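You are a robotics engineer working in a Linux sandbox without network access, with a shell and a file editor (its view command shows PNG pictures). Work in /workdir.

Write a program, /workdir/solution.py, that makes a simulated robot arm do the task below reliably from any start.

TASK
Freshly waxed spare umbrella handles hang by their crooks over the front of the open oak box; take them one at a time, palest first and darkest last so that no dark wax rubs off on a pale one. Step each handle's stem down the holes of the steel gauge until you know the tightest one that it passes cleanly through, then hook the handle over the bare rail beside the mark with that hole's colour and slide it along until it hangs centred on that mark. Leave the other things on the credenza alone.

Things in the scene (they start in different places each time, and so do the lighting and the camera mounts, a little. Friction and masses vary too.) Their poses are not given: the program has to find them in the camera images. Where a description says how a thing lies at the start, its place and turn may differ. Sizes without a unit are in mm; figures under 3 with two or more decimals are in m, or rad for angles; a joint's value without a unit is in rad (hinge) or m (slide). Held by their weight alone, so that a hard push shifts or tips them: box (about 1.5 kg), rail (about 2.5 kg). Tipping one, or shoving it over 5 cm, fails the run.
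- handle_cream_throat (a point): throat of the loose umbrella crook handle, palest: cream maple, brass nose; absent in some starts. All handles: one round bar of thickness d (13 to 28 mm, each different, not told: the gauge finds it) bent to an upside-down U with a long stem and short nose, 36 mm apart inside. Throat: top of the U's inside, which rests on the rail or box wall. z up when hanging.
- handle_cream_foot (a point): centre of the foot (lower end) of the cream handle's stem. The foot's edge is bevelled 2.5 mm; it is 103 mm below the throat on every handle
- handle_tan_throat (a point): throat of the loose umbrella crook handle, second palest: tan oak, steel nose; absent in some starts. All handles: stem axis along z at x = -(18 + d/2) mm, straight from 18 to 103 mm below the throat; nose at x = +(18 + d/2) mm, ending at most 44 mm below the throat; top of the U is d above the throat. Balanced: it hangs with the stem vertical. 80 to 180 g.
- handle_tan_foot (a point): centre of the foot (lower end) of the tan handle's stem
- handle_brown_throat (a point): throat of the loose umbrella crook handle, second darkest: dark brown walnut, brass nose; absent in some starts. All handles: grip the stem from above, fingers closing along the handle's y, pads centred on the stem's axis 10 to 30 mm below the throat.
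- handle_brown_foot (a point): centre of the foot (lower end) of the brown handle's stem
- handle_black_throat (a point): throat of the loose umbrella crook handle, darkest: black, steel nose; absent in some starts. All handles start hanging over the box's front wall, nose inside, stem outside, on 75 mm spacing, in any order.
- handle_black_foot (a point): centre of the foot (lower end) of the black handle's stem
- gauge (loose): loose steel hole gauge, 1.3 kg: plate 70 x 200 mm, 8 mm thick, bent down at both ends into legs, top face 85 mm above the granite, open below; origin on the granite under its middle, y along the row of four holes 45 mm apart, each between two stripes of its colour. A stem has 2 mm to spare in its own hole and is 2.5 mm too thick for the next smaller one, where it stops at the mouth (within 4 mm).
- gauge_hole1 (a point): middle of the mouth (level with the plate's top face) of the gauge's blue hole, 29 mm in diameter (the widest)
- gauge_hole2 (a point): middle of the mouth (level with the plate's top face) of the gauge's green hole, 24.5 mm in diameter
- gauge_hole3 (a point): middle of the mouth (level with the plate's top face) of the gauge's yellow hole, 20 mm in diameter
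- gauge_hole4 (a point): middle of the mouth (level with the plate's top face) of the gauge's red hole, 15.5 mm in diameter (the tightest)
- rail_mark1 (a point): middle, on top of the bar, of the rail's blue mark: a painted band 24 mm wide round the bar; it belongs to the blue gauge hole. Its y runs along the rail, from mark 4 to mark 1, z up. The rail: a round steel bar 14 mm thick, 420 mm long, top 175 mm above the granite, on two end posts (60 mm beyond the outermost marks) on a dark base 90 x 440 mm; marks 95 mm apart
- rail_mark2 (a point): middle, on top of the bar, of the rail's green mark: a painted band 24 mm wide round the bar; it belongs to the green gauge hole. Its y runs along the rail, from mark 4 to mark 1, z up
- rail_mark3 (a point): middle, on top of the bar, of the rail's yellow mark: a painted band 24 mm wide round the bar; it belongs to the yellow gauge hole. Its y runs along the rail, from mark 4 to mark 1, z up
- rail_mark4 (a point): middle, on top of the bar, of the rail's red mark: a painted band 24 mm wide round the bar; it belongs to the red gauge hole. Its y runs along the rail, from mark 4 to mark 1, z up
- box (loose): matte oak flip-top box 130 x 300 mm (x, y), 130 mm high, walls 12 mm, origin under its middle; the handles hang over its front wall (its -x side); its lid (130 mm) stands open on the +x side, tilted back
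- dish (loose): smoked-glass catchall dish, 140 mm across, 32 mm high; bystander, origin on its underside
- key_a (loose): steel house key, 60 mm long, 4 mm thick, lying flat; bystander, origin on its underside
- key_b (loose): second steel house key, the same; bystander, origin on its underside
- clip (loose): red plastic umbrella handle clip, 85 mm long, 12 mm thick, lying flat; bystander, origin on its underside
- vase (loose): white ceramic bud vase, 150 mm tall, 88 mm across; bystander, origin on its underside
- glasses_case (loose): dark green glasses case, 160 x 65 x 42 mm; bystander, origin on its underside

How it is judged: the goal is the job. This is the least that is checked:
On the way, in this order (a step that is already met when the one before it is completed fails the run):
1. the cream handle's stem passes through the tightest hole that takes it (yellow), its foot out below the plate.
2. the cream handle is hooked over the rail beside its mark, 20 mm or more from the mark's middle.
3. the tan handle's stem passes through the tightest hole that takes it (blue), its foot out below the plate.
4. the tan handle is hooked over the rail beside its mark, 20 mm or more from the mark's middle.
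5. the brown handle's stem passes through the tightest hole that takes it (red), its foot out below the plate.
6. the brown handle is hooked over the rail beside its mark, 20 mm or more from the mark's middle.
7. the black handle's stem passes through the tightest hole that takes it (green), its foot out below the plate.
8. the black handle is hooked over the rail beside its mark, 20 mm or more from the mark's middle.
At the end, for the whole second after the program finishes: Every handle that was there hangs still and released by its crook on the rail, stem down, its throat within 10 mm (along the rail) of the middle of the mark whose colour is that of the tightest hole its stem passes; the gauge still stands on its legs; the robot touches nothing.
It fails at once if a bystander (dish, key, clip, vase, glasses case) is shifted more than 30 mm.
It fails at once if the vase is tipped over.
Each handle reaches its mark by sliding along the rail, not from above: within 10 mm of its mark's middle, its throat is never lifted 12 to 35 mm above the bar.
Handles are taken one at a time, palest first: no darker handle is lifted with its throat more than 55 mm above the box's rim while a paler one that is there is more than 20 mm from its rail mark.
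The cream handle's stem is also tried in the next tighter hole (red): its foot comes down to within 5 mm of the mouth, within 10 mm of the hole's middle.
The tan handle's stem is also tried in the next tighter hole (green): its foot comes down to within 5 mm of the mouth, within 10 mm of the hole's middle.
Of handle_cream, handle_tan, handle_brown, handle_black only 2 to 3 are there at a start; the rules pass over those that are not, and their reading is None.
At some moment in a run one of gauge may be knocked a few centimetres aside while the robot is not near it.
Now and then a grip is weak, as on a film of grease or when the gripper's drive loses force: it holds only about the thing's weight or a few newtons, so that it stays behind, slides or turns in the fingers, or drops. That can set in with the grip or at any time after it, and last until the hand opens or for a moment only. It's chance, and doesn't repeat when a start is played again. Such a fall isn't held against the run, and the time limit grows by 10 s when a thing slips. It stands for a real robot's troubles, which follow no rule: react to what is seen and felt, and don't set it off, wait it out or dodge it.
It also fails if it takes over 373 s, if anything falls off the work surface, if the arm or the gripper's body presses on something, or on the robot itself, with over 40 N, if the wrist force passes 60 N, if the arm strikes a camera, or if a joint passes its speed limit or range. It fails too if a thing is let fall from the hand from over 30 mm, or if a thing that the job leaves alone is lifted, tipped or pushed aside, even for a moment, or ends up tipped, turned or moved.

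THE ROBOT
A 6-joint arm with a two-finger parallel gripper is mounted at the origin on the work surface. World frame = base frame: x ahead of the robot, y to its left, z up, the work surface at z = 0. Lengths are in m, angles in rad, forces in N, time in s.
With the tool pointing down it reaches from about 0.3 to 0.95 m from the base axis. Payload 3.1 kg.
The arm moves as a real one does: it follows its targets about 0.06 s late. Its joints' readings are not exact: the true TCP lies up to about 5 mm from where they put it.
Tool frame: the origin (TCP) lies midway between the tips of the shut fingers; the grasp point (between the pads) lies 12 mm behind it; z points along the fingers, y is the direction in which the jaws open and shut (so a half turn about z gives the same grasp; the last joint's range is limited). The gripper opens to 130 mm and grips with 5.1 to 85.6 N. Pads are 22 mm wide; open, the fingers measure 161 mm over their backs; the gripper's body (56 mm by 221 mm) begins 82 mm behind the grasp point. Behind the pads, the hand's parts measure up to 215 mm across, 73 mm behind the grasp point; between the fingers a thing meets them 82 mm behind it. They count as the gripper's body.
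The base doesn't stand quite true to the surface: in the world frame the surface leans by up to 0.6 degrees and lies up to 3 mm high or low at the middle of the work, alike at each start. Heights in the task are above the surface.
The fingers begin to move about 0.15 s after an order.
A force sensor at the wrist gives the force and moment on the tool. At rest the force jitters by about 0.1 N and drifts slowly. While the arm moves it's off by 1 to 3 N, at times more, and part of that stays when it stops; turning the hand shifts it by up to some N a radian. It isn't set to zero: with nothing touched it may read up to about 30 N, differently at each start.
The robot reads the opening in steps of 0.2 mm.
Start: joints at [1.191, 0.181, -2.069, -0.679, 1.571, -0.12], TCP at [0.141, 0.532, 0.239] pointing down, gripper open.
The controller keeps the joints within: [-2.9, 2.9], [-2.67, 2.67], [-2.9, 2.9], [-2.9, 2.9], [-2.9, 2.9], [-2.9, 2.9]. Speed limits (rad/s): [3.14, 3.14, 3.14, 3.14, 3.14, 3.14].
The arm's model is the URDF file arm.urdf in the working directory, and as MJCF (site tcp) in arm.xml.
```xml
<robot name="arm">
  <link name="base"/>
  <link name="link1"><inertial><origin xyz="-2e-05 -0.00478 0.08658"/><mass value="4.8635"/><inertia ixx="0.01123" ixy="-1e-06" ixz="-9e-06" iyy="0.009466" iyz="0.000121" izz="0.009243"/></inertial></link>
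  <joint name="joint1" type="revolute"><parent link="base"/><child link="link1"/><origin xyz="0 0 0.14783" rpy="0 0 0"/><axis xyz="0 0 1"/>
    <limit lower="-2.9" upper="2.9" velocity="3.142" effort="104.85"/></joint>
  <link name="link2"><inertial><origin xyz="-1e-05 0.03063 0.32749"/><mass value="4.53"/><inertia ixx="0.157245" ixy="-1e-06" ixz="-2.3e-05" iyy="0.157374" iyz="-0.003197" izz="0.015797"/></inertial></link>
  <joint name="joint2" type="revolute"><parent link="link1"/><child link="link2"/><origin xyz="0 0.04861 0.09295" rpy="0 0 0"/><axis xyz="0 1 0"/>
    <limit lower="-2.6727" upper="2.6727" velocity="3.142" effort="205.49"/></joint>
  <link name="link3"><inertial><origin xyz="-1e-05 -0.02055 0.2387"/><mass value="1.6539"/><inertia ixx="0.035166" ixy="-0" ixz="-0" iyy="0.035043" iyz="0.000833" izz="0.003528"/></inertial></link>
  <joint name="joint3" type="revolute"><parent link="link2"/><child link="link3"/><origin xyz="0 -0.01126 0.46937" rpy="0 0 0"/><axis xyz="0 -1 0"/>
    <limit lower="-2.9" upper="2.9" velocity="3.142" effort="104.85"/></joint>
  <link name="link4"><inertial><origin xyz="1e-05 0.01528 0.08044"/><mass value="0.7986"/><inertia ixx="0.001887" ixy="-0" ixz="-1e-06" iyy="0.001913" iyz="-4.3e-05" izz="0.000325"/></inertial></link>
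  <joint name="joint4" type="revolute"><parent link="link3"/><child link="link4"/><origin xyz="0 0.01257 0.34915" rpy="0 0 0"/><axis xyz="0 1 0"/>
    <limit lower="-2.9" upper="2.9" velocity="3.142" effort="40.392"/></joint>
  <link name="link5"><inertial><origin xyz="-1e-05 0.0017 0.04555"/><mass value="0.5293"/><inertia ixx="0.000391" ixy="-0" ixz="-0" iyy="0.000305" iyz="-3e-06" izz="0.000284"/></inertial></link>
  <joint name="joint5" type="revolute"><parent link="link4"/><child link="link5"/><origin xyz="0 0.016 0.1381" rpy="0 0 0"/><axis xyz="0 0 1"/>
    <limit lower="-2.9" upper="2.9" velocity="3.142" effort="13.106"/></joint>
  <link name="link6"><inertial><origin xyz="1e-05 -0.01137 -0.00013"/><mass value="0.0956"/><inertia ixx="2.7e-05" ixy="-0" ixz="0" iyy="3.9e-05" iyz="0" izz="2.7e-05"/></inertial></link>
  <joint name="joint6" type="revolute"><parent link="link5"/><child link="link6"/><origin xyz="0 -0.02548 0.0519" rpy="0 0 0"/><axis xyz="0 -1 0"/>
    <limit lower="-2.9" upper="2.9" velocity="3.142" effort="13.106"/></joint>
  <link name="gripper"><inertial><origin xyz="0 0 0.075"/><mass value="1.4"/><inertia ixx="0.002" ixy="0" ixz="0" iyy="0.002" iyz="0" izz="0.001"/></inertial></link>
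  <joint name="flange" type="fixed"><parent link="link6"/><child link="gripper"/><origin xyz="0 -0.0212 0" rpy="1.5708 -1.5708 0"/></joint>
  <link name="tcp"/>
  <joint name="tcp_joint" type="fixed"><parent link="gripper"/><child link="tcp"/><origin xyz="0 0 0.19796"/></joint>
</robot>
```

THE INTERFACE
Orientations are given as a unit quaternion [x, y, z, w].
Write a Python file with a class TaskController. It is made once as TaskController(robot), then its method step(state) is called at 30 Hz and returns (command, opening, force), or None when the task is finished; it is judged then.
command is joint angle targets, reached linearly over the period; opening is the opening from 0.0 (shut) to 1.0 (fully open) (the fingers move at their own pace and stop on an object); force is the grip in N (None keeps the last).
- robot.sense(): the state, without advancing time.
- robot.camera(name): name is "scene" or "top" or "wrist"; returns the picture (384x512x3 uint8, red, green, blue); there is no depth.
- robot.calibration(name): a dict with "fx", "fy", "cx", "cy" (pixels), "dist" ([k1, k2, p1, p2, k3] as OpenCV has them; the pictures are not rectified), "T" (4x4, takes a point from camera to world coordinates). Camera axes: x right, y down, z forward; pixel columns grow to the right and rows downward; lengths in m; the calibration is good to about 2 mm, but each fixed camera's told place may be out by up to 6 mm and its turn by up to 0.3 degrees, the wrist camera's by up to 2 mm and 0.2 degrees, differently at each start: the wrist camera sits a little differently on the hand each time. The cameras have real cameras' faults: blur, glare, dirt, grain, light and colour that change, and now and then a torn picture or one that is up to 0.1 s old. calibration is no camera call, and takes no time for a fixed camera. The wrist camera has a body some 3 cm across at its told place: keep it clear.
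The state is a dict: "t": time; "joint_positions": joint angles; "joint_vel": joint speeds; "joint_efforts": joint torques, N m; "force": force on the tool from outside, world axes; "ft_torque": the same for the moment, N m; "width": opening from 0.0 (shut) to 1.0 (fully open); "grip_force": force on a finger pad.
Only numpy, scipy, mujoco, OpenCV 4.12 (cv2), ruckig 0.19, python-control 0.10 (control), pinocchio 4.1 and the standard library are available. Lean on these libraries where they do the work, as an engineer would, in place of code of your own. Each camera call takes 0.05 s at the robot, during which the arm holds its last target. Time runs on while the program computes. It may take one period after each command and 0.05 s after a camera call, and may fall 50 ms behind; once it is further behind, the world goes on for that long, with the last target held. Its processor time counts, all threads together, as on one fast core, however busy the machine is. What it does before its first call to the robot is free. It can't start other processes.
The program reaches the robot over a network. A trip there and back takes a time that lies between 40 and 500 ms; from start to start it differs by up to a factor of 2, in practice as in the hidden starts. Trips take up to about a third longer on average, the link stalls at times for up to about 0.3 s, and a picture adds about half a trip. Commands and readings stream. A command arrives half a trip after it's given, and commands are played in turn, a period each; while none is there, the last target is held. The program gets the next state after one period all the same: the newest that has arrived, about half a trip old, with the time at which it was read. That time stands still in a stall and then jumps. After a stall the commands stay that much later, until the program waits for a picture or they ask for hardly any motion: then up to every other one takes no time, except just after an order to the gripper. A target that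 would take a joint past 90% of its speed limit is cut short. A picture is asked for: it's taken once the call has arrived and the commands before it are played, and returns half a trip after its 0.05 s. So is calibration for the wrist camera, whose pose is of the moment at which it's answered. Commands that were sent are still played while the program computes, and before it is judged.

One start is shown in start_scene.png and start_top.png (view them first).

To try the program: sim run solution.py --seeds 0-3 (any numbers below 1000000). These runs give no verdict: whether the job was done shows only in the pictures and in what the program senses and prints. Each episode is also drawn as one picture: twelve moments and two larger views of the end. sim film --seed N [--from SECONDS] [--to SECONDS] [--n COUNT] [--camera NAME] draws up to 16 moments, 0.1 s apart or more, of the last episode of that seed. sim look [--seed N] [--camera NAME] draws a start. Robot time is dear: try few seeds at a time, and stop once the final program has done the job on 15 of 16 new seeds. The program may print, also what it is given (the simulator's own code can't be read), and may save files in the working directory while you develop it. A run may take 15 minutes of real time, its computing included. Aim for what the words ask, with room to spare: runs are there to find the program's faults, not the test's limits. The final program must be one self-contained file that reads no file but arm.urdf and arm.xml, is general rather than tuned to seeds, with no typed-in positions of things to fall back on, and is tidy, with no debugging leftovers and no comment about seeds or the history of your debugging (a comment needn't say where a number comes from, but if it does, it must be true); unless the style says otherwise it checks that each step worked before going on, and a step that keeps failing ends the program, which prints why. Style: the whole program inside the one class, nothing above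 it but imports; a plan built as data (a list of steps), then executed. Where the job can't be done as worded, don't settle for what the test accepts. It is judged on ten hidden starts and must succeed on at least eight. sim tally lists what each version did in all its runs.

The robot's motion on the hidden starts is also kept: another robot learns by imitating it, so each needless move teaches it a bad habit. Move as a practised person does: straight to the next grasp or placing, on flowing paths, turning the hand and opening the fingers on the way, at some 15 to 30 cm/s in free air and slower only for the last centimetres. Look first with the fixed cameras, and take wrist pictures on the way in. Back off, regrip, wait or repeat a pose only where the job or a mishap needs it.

View /workdir/start_scene.png

View /workdir/start_top.png

```bash
cd /workdir; ls -la; cat arm.xml; sim --help; sim run --help; sim look --help; sim film --help; nproc; python -V
```

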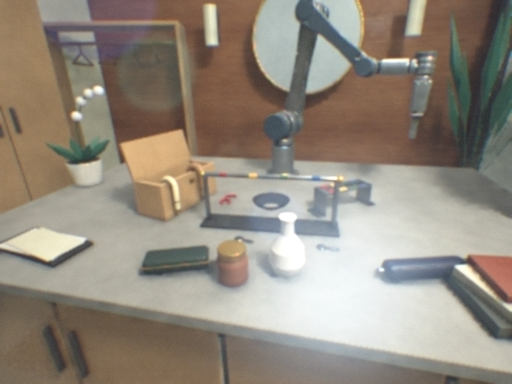

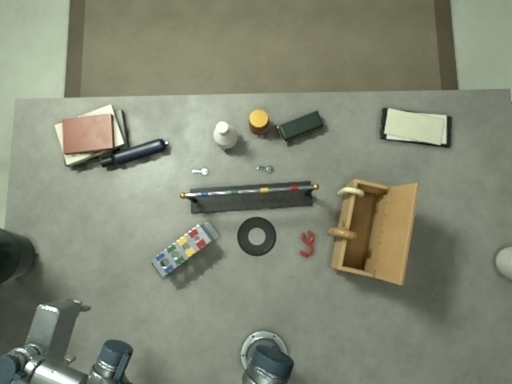

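```text
total 496
drwxr-xr-x  3 agent agent   4096 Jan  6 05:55 .
drwxr-xr-x 23 root  root    4096 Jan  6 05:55 ..
-rw-r--r--  1 agent agent   3044 Jan  1  1970 arm.urdf
-rw-r--r--  1 agent agent   2080 Jan  1  1970 arm.xml
drwxr-xr-x  2 agent agent   4096 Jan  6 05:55 pics
-rw-r--r--  1 agent agent 266478 Jan  1  1970 start_scene.png
-rw-r--r--  1 agent agent 215634 Jan  1  1970 start_top.png
<mujoco model="arm">
  <compiler angle="radian" eulerseq="XYZ"/>
  <worldbody>
    <body name="link1" pos="0 0 0.14783" euler="0 0 0">
      <joint name="joint1" axis="0 0 1" range="-2.9 2.9" armature="0.55"/>
      <inertial pos="-2e-05 -0.00478 0.08658" mass="4.8635" fullinertia="0.01123 0.009466 0.009243 -1e-06 -9e-06 0.000121"/>
      <body name="link2" pos="0 0.04861 0.09295" euler="0 0 0">
        <joint name="joint2" axis="0 1 0" range="-2.6727 2.6727" armature="1.2"/>
        <inertial pos="-1e-05 0.03063 0.32749" mass="4.53" fullinertia="0.157245 0.157374 0.015797 -1e-06 -2.3e-05 -0.003197"/>
        <body name="link3" pos="0 -0.01126 0.46937" euler="0 0 0">
          <joint name="joint3" axis="0 -1 0" range="-2.9 2.9" armature="0.336"/>
          <inertial pos="-1e-05 -0.02055 0.2387" mass="1.6539" fullinertia="0.035166 0.035043 0.003528 -0 -0 0.000833"/>
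          <body name="link4" pos="0 0.01257 0.34915" euler="0 0 0">
            <joint name="joint4" axis="0 1 0" range="-2.9 2.9" armature="0.0649"/>
            <inertial pos="1e-05 0.01528 0.08044" mass="0.7986" fullinertia="0.001887 0.001913 0.000325 -0 -1e-06 -4.3e-05"/>
            <body name="link5" pos="0 0.016 0.1381" euler="0 0 0">
              <joint name="joint5" axis="0 0 1" range="-2.9 2.9" armature="0.021"/>
              <inertial pos="-1e-05 0.0017 0.04555" mass="0.5293" fullinertia="0.000391 0.000305 0.000284 -0 -0 -3e-06"/>
              <body name="link6" pos="0 -0.02548 0.0519" euler="0 0 0">
                <joint name="joint6" axis="0 -1 0" range="-2.9 2.9" armature="0.0128"/>
                <inertial pos="1e-05 -0.01137 -0.00013" mass="0.0956" fullinertia="2.7e-05 3.9e-05 2.7e-05 -0 0 0"/>
                <body name="gripper" pos="0 -0.0212 0" euler="1.5708 -1.5708 0">
                  <inertial pos="0 0 0.075" mass="1.4" diaginertia="0.002 0.002 0.001"/>
                  <site name="tcp" pos="0 0 0.19796"/>
                </body>
              </body>
            </body>
          </body>
        </body>
      </body>
    </body>
  </worldbody>
</mujoco>usage: sim [-h] {run,look,film,tally} ...

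positional arguments:
  {run,look,film,tally}

options:
  -h, --help            show this help message and exit
usage: sim run [-h] [--seeds SEEDS] [--film] program

positional arguments:
  program

options:
  -h, --help     show this help message and exit
  --seeds SEEDS
  --film
usage: sim look [-h] [--seed SEED] [--camera CAMERA]

options:
  -h, --help       show this help message and exit
  --seed SEED
  --camera CAMERA
usage: sim film [-h] [--seed SEED] [--from START] [--to STOP] [--n N]
                [--camera CAMERA]

options:
  -h, --help       show this help message and exit
  --seed SEED
  --from START
  --to STOP
  --n N
  --camera CAMERA
4
Python 3.13.15
```

```bash
cd /workdir; sim tally; for s in 0 1 2 3 4 5; do sim look --seed $s --camera top; done; sim look --seed 1 --camera wrist; sim look --seed 1; ls -la pics; python -c "import matplotlib, PIL; print('ok')"
```

```text
no runs yet
picture: /workdir/pics/look_1.png
picture: /workdir/pics/look_2.png
picture: /workdir/pics/look_3.png
picture: /workdir/pics/look_4.png
picture: /workdir/pics/look_5.png
picture: /workdir/pics/look_6.png
picture: /workdir/pics/look_7.png
picture: /workdir/pics/look_8.png
total 1784
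drwxr-xr-x 2 agent agent   4096 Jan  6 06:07 .
drwxr-xr-x 3 agent agent   4096 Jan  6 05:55 ..
-rw-r--r-- 1 agent agent 207921 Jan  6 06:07 look_1.png
-rw-r--r-- 1 agent agent 213979 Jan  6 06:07 look_2.png
-rw-r--r-- 1 agent agent 269293 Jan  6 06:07 look_3.png
-rw-r--r-- 1 agent agent 227325 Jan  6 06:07 look_4.png
-rw-r--r-- 1 agent agent 213416 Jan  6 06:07 look_5.png
-rw-r--r-- 1 agent agent 214258 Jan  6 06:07 look_6.png
-rw-r--r-- 1 agent agent 182353 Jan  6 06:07 look_7.png
-rw-r--r-- 1 agent agent 274320 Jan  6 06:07 look_8.png
ok
```

```bash
cd /workdir; mkdir -p dev; cat > dev/m.py <<'E'
import cv2,sys,numpy as np
out,c=sys.argv[1],int(sys.argv[2]); ims=[cv2.imread(f) for f in sys.argv[3:]]
while len(ims)%c: ims.append(np.zeros_like(ims[0]))
cv2.imwrite(out,np.vstack([np.hstack(ims[i:i+c]) for i in range(0,len(ims),c)]))
E
python dev/m.py dev/a.png 3 pics/look_?.png
```

View /workdir/dev/a.png

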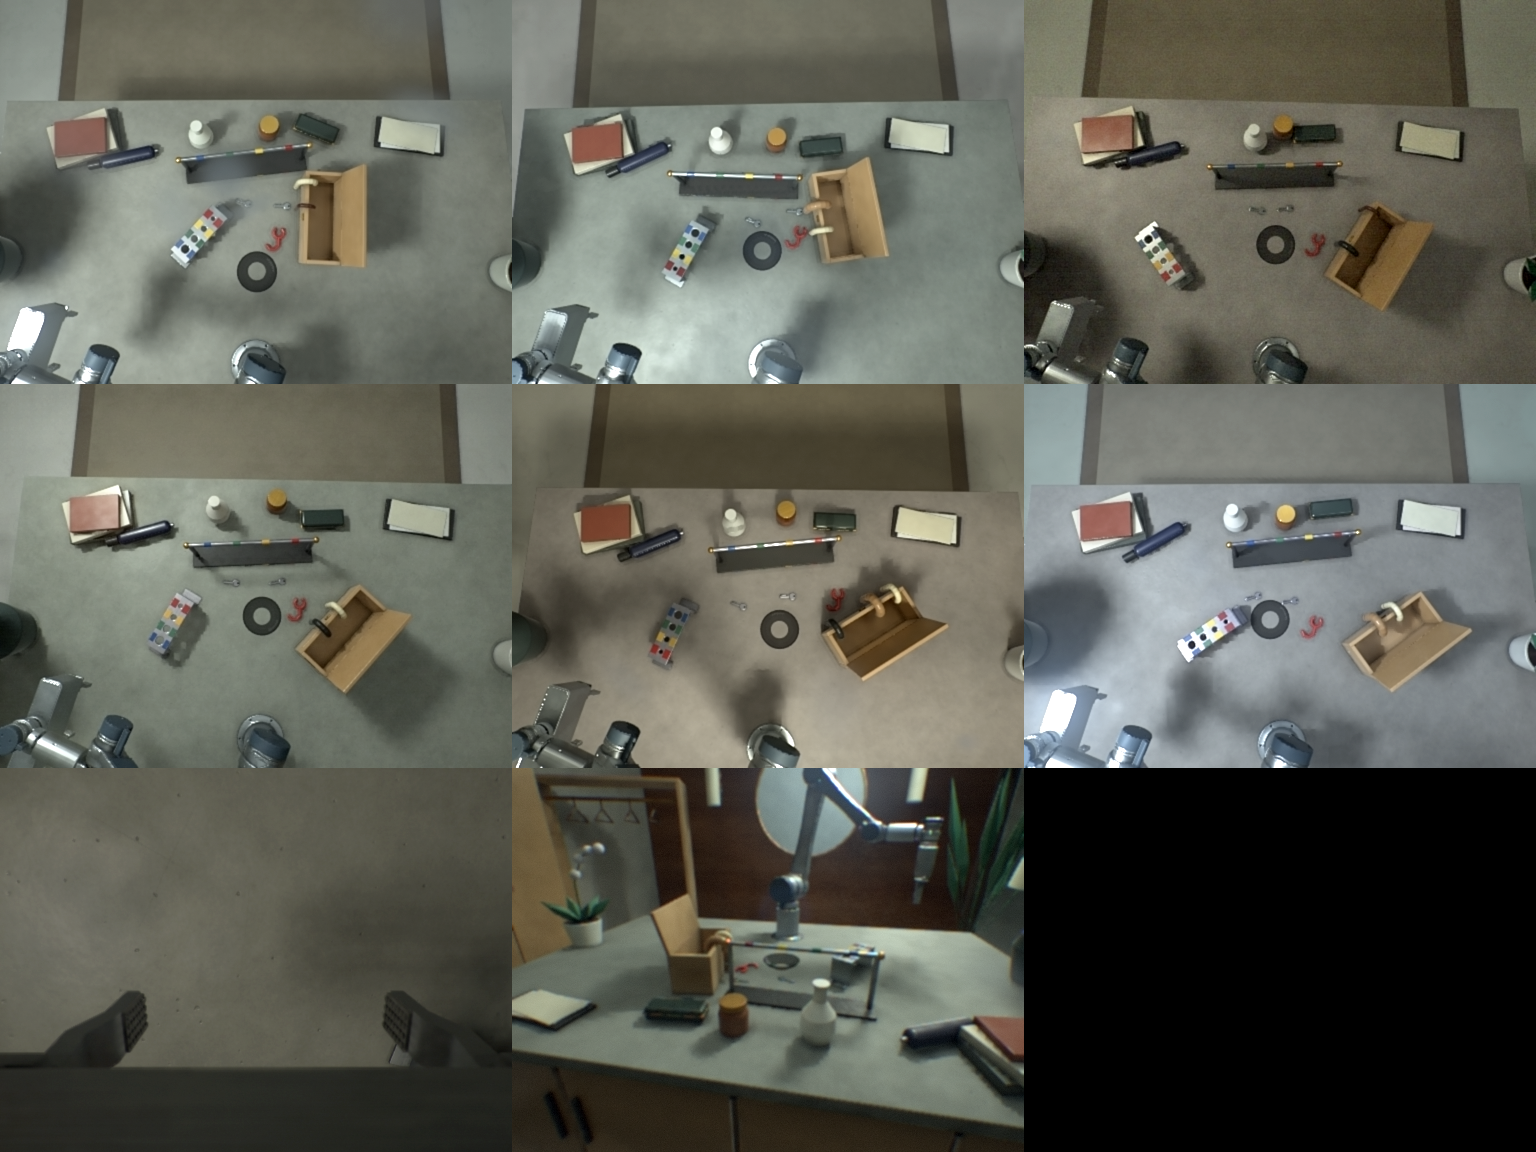

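```bash
cd /workdir; mkdir -p dev/d0; cat > dev/probe0.py <<'E'
import numpy as np, pickle, time, os
class TaskController:
    def __init__(s, robot):
        s.r=robot
    def step(s, st):
        d={'st':st}
        t0=s.r.sense()['t']
        for n in ('top','scene','wrist'):
            d[n]=s.r.camera(n); d[n+'_c']=s.r.calibration(n)
        d['top2']=s.r.camera('top')
        k=len(os.listdir('dev/d0'))
        pickle.dump(d,open('dev/d0/%d.pkl'%time.time_ns(),'wb'))
        np.set_printoptions(precision=4,suppress=True)
        print(t0,s.r.sense()['t'])
        if k==0: print({a:b for a,b in d.items() if a.endswith('_c') or a=='st'})
        return None
E
time sim run dev/probe0.py --seeds 0; ls dev/d0
```

```text
seed 0: ran (2.39 s, 0.05 s of it while the program computed)
  peaks (forces smoothed over 0.04 s; joint_speed as a share of its limit): {'wrist_N': 0.02, 'joint_speed': 0.0}
  printed:
    0.0 1.0333
    {'st': {'t': 0.0, 'joint_positions': array([ 1.191 ,  0.1808, -2.0735, -0.6769,  1.5721, -0.1201]), 'joint_vel': array([-0.0004, -0.0007, -0.0014, -0.0008, -0.0008, -0.0001]), 'joint_efforts': array([ -1.8981, -26.5457,  14.6125,  -4.3787,   0.0956,   0.0017]), 'force': array([ 2.1474,  4.0727, -6.8184]), 'ft_torque': array([ 0.1085, -0.1322, -0.0441]), 'grip_force': 0.0, 'width': 1.0006442705936494}, 'top_c': {'fx': 348.8213333333333, 'fy': 348.8213333333333, 'cx': 255.5, 'cy': 191.5, 'dist': array([-0.05,  0.06,  0.  ,  0.  ,  0.  ]), 'T': array([[-0.0073, -0.986 ,  0.1667,  0.385 ],
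           [-1.    ,  0.0076,  0.0008, -0.0033],
           [-0.0021, -0.1667, -0.986 ,  1.2512],
           [ 0.    ,  0.    ,  0.    ,  1.    ]])}, 'scene_c': {'fx': 281.38666666666666, 'fy': 281.38666666666666, 'cx': 259.21200000000005, 'cy': 188.06533333333334, 'dist': array([0., 0., 0., 0., 0.]), 'T': array([[-0.2178,  0.3933, -0.8932,  1.3454],
           [ 0.9759,  0.099 , -0.1944,  0.1827],
           [ 0.012 , -0.9141, -0.4054,  0.474 ],
           [ 0.    ,  0.    ,  0.    ,  1.    ]])}, 'wrist_c': {'fx': 346.30400000000003, 'fy': 345.4293333333333, 'cx': 255.5, 'cy': 191.5, 'dist': array([-0.0581,  0.055 ,  0.    ,  0.    ,  0.    ]), 'T': array([[ 0.9663, -0.2485, -0.0673,  0.1533],
           [-0.2574, -0.9351, -0.2436,  0.602 ],
           [-0.0024,  0.2527, -0.9676,  0.4138],
           [ 0.    ,  0.    ,  0.    ,  1.    ]])}}
1 run
1799215801577314954.pkl

real	0m12.980s
user	0m0.044s
sys	0m0.022s
```

```bash
cd /workdir; for s in 1 2 3 4 5 6 7 8 9 10 11; do sim run dev/probe0.py --seeds $s | grep -A1 printed | tail -1; done; cd dev/d0; i=0; for f in $(ls); do mv $f s$i.pk; i=$((i+1)); done; cd ../..; cat > dev/a.py <<'E'
import pickle,numpy as np,mujoco,cv2
np.set_printoptions(precision=4,suppress=True)
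m=mujoco.MjModel.from_xml_path('arm.xml');d=mujoco.MjData(m)
ims=[]
for i in range(12):
    D=pickle.load(open(f'dev/d0/s{i}.pk','rb'))
    d.qpos[:]=D['st']['joint_positions'];mujoco.mj_kinematics(m,d)
    T=np.eye(4);T[:3,:3]=d.site_xmat[0].reshape(3,3);T[:3,3]=d.site_xpos[0]
    X=np.linalg.inv(T)@D['wrist_c']['T']
    if i==0: print(T,X)
    print(i,d.qpos,X[:3,3],X[:3,2],D['top_c']['T'][:3,3],D['scene_c']['T'][:3,3],D['wrist_c']['fx'])
    ims.append(cv2.resize(D['top'][120:330,100:460],None,fx=1.6,fy=1.6,interpolation=cv2.INTER_CUBIC))
cv2.imwrite('dev/a.png',np.vstack([np.hstack(ims[i:i+3]) for i in range(0,12,3)]))
E
python dev/a.py
```

View /workdir/dev/a.png

```text
    0.0 1.1083
    0.0 0.925
    0.0 0.9167
    0.0 0.8167
    0.0 1.3083
    0.0 1.3833
    0.0 0.8333
    0.0 0.8333
    0.0 0.825
    0.0 0.8083
    0.0 1.1833
[[ 0.2568  0.9664 -0.0037  0.14  ]
 [ 0.9664 -0.2569 -0.0056  0.5293]
 [-0.0064 -0.0021 -1.      0.2361]
 [ 0.      0.      0.      1.    ]] [[-0.0006 -0.9691 -0.2465  0.0725]
 [ 1.     -0.0005 -0.0004 -0.0062]
 [ 0.0002 -0.2465  0.9691 -0.1782]
 [ 0.      0.      0.      1.    ]]
0 [ 1.191   0.1808 -2.0735 -0.6769  1.5721 -0.1201] [ 0.0725 -0.0062 -0.1782] [-0.2465 -0.0004  0.9691] [ 0.385  -0.0033  1.2512] [1.3454 0.1827 0.474 ] 346.30400000000003
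1 [ 1.191   0.1808 -2.0735 -0.6769  1.5721 -0.1201] [ 0.0725 -0.0062 -0.1782] [-0.2465 -0.0004  0.9691] [0.3667 0.0069 1.273 ] [1.3485 0.1592 0.437 ] 346.30400000000003
2 [ 1.191   0.1808 -2.0735 -0.6769  1.5721 -0.1201] [ 0.0725 -0.0062 -0.1782] [-0.2465 -0.0004  0.9691] [0.3779 0.0233 1.28  ] [1.3641 0.1903 0.4588] 346.30400000000003
3 [ 1.191   0.1808 -2.0735 -0.6769  1.5721 -0.1201] [ 0.0725 -0.0062 -0.1782] [-0.2465 -0.0004  0.9691] [0.392  0.0073 1.2785] [1.3639 0.1735 0.4609] 346.30400000000003
4 [ 1.191   0.1808 -2.0735 -0.6769  1.5721 -0.1201] [ 0.0725 -0.0062 -0.1782] [-0.2465 -0.0004  0.9691] [ 0.3692 -0.0054  1.2741] [1.3606 0.1984 0.4611] 346.30400000000003
5 [ 1.191   0.1808 -2.0735 -0.6769  1.5721 -0.1201] [ 0.0725 -0.0062 -0.1782] [-0.2465 -0.0004  0.9691] [0.3784 0.0182 1.2628] [1.3518 0.1698 0.4613] 346.30400000000003
6 [ 1.191   0.1808 -2.0735 -0.6769  1.5721 -0.1201] [ 0.0725 -0.0062 -0.1782] [-0.2465 -0.0004  0.9691] [ 0.4053 -0.0078  1.265 ] [1.3474 0.1752 0.4669] 346.30400000000003
7 [ 1.191   0.1808 -2.0735 -0.6769  1.5721 -0.1201] [ 0.0725 -0.0062 -0.1782] [-0.2465 -0.0004  0.9691] [ 0.3657 -0.0019  1.2558] [1.3377 0.1674 0.436 ] 346.30400000000003
8 [ 1.191   0.1808 -2.0735 -0.6769  1.5721 -0.1201] [ 0.0725 -0.0062 -0.1782] [-0.2465 -0.0004  0.9691] [0.398  0.0153 1.2694] [1.3773 0.1814 0.4351] 346.30400000000003
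9 [ 1.191   0.1808 -2.0735 -0.6769  1.5721 -0.1201] [ 0.0725 -0.0062 -0.1782] [-0.2465 -0.0004  0.9691] [0.3779 0.0065 1.2771] [1.3529 0.1898 0.4467] 346.30400000000003
10 [ 1.191   0.1808 -2.0735 -0.6769  1.5721 -0.1201] [ 0.0725 -0.0062 -0.1782] [-0.2465 -0.0004  0.9691] [ 0.4045 -0.0007  1.2814] [1.3489 0.1877 0.4583] 346.30400000000003
11 [ 1.191   0.1808 -2.0735 -0.6769  1.5721 -0.1201] [ 0.0725 -0.0062 -0.1782] [-0.2465 -0.0004  0.9691] [ 0.3745 -0.001   1.2829] [1.3401 0.1992 0.4591] 346.30400000000003
```

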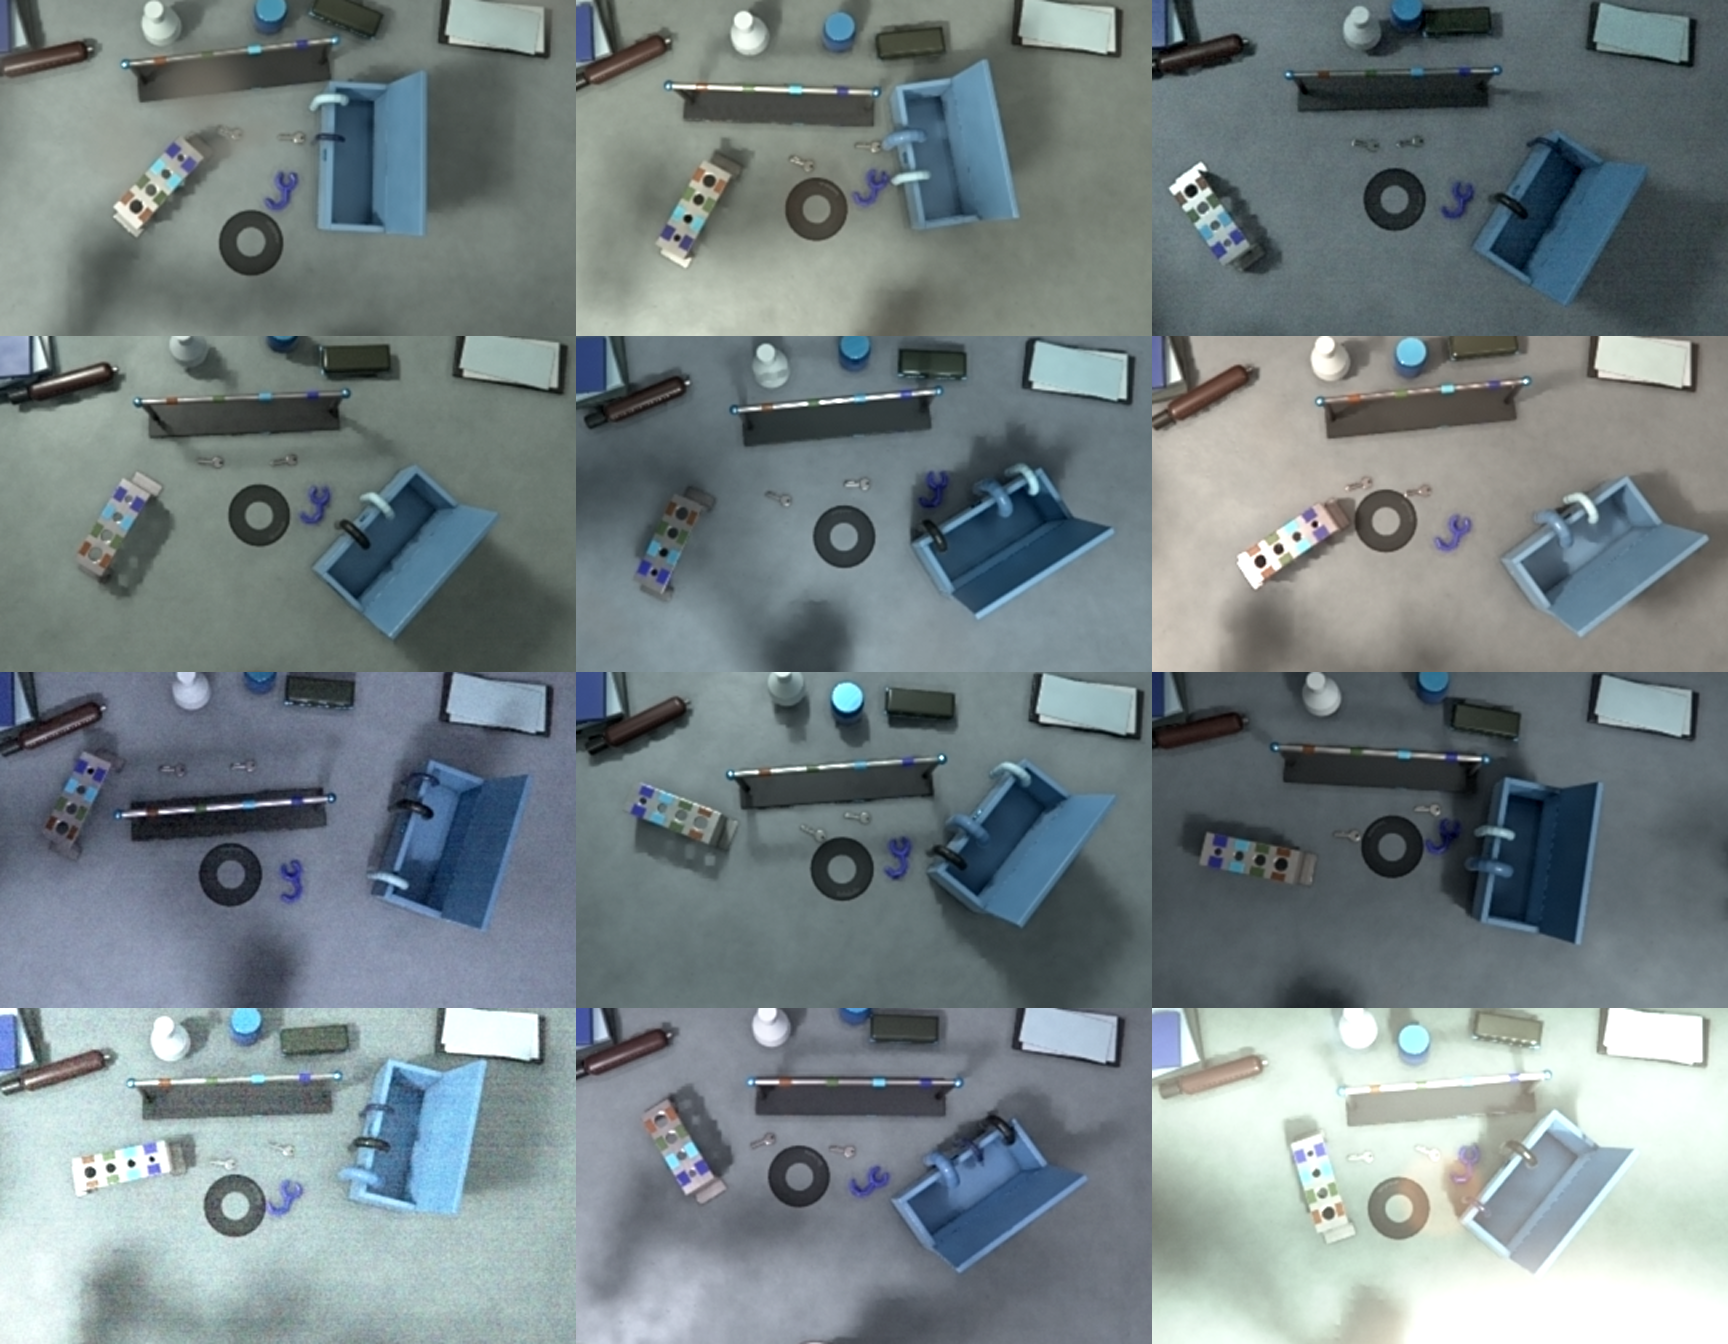

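```bash
cd /workdir; cat > dev/u.py <<'E'
import pickle,numpy as np,cv2
np.set_printoptions(precision=4,suppress=True,linewidth=170)
def proj(c,P):
    T=c['T'];p=(np.asarray(P)-T[:3,3])@T[:3,:3];x=p[...,0]/p[...,2];y=p[...,1]/p[...,2];r=x*x+y*y
    k=1+c['dist'][0]*r+c['dist'][1]*r*r
    return np.stack([c['fx']*x*k+c['cx'],c['fy']*y*k+c['cy']],-1)
def ortho(im,c,z,xr=(.2,.8),yr=(-.55,.55),s=.002):
    X,Y=np.meshgrid(np.arange(*xr,s),np.arange(*yr,s),indexing='ij')
    return cv2.remap(im,proj(c,np.stack([X,Y,X*0+z],-1)).astype('f4'),None,cv2.INTER_CUBIC)
def grid(ims,c,f='dev/a.png'):
    ims=list(ims)
    while len(ims)%c: ims.append(np.zeros_like(ims[0]))
    cv2.imwrite(f,np.vstack([np.hstack(ims[i:i+c]) for i in range(0,len(ims),c)])[...,::-1])
def load(i): return pickle.load(open(f'dev/d0/s{i}.pk','rb'))
E
cat > dev/a.py <<'E'
from u import *
import matplotlib.pyplot as plt
D=load(4)
f,a=plt.subplots(1,3,figsize=(18,11))
for ax,z in zip(a,(.085,.14,.17)):
    ax.imshow(ortho(D['top'],D['top_c'],z,s=.001).transpose(1,0,2),origin='lower',extent=(.2,.8,-.55,.55));ax.set_yticks(np.arange(-.5,.5,.05));ax.set_xticks(np.arange(.2,.8,.05));ax.grid(alpha=.25)
plt.tight_layout();plt.savefig('dev/a.png')
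grid([load(i)['scene'] for i in range(12)],3,'dev/b.png')
E
python dev/a.py
```

View /workdir/dev/a.png

View /workdir/dev/b.png

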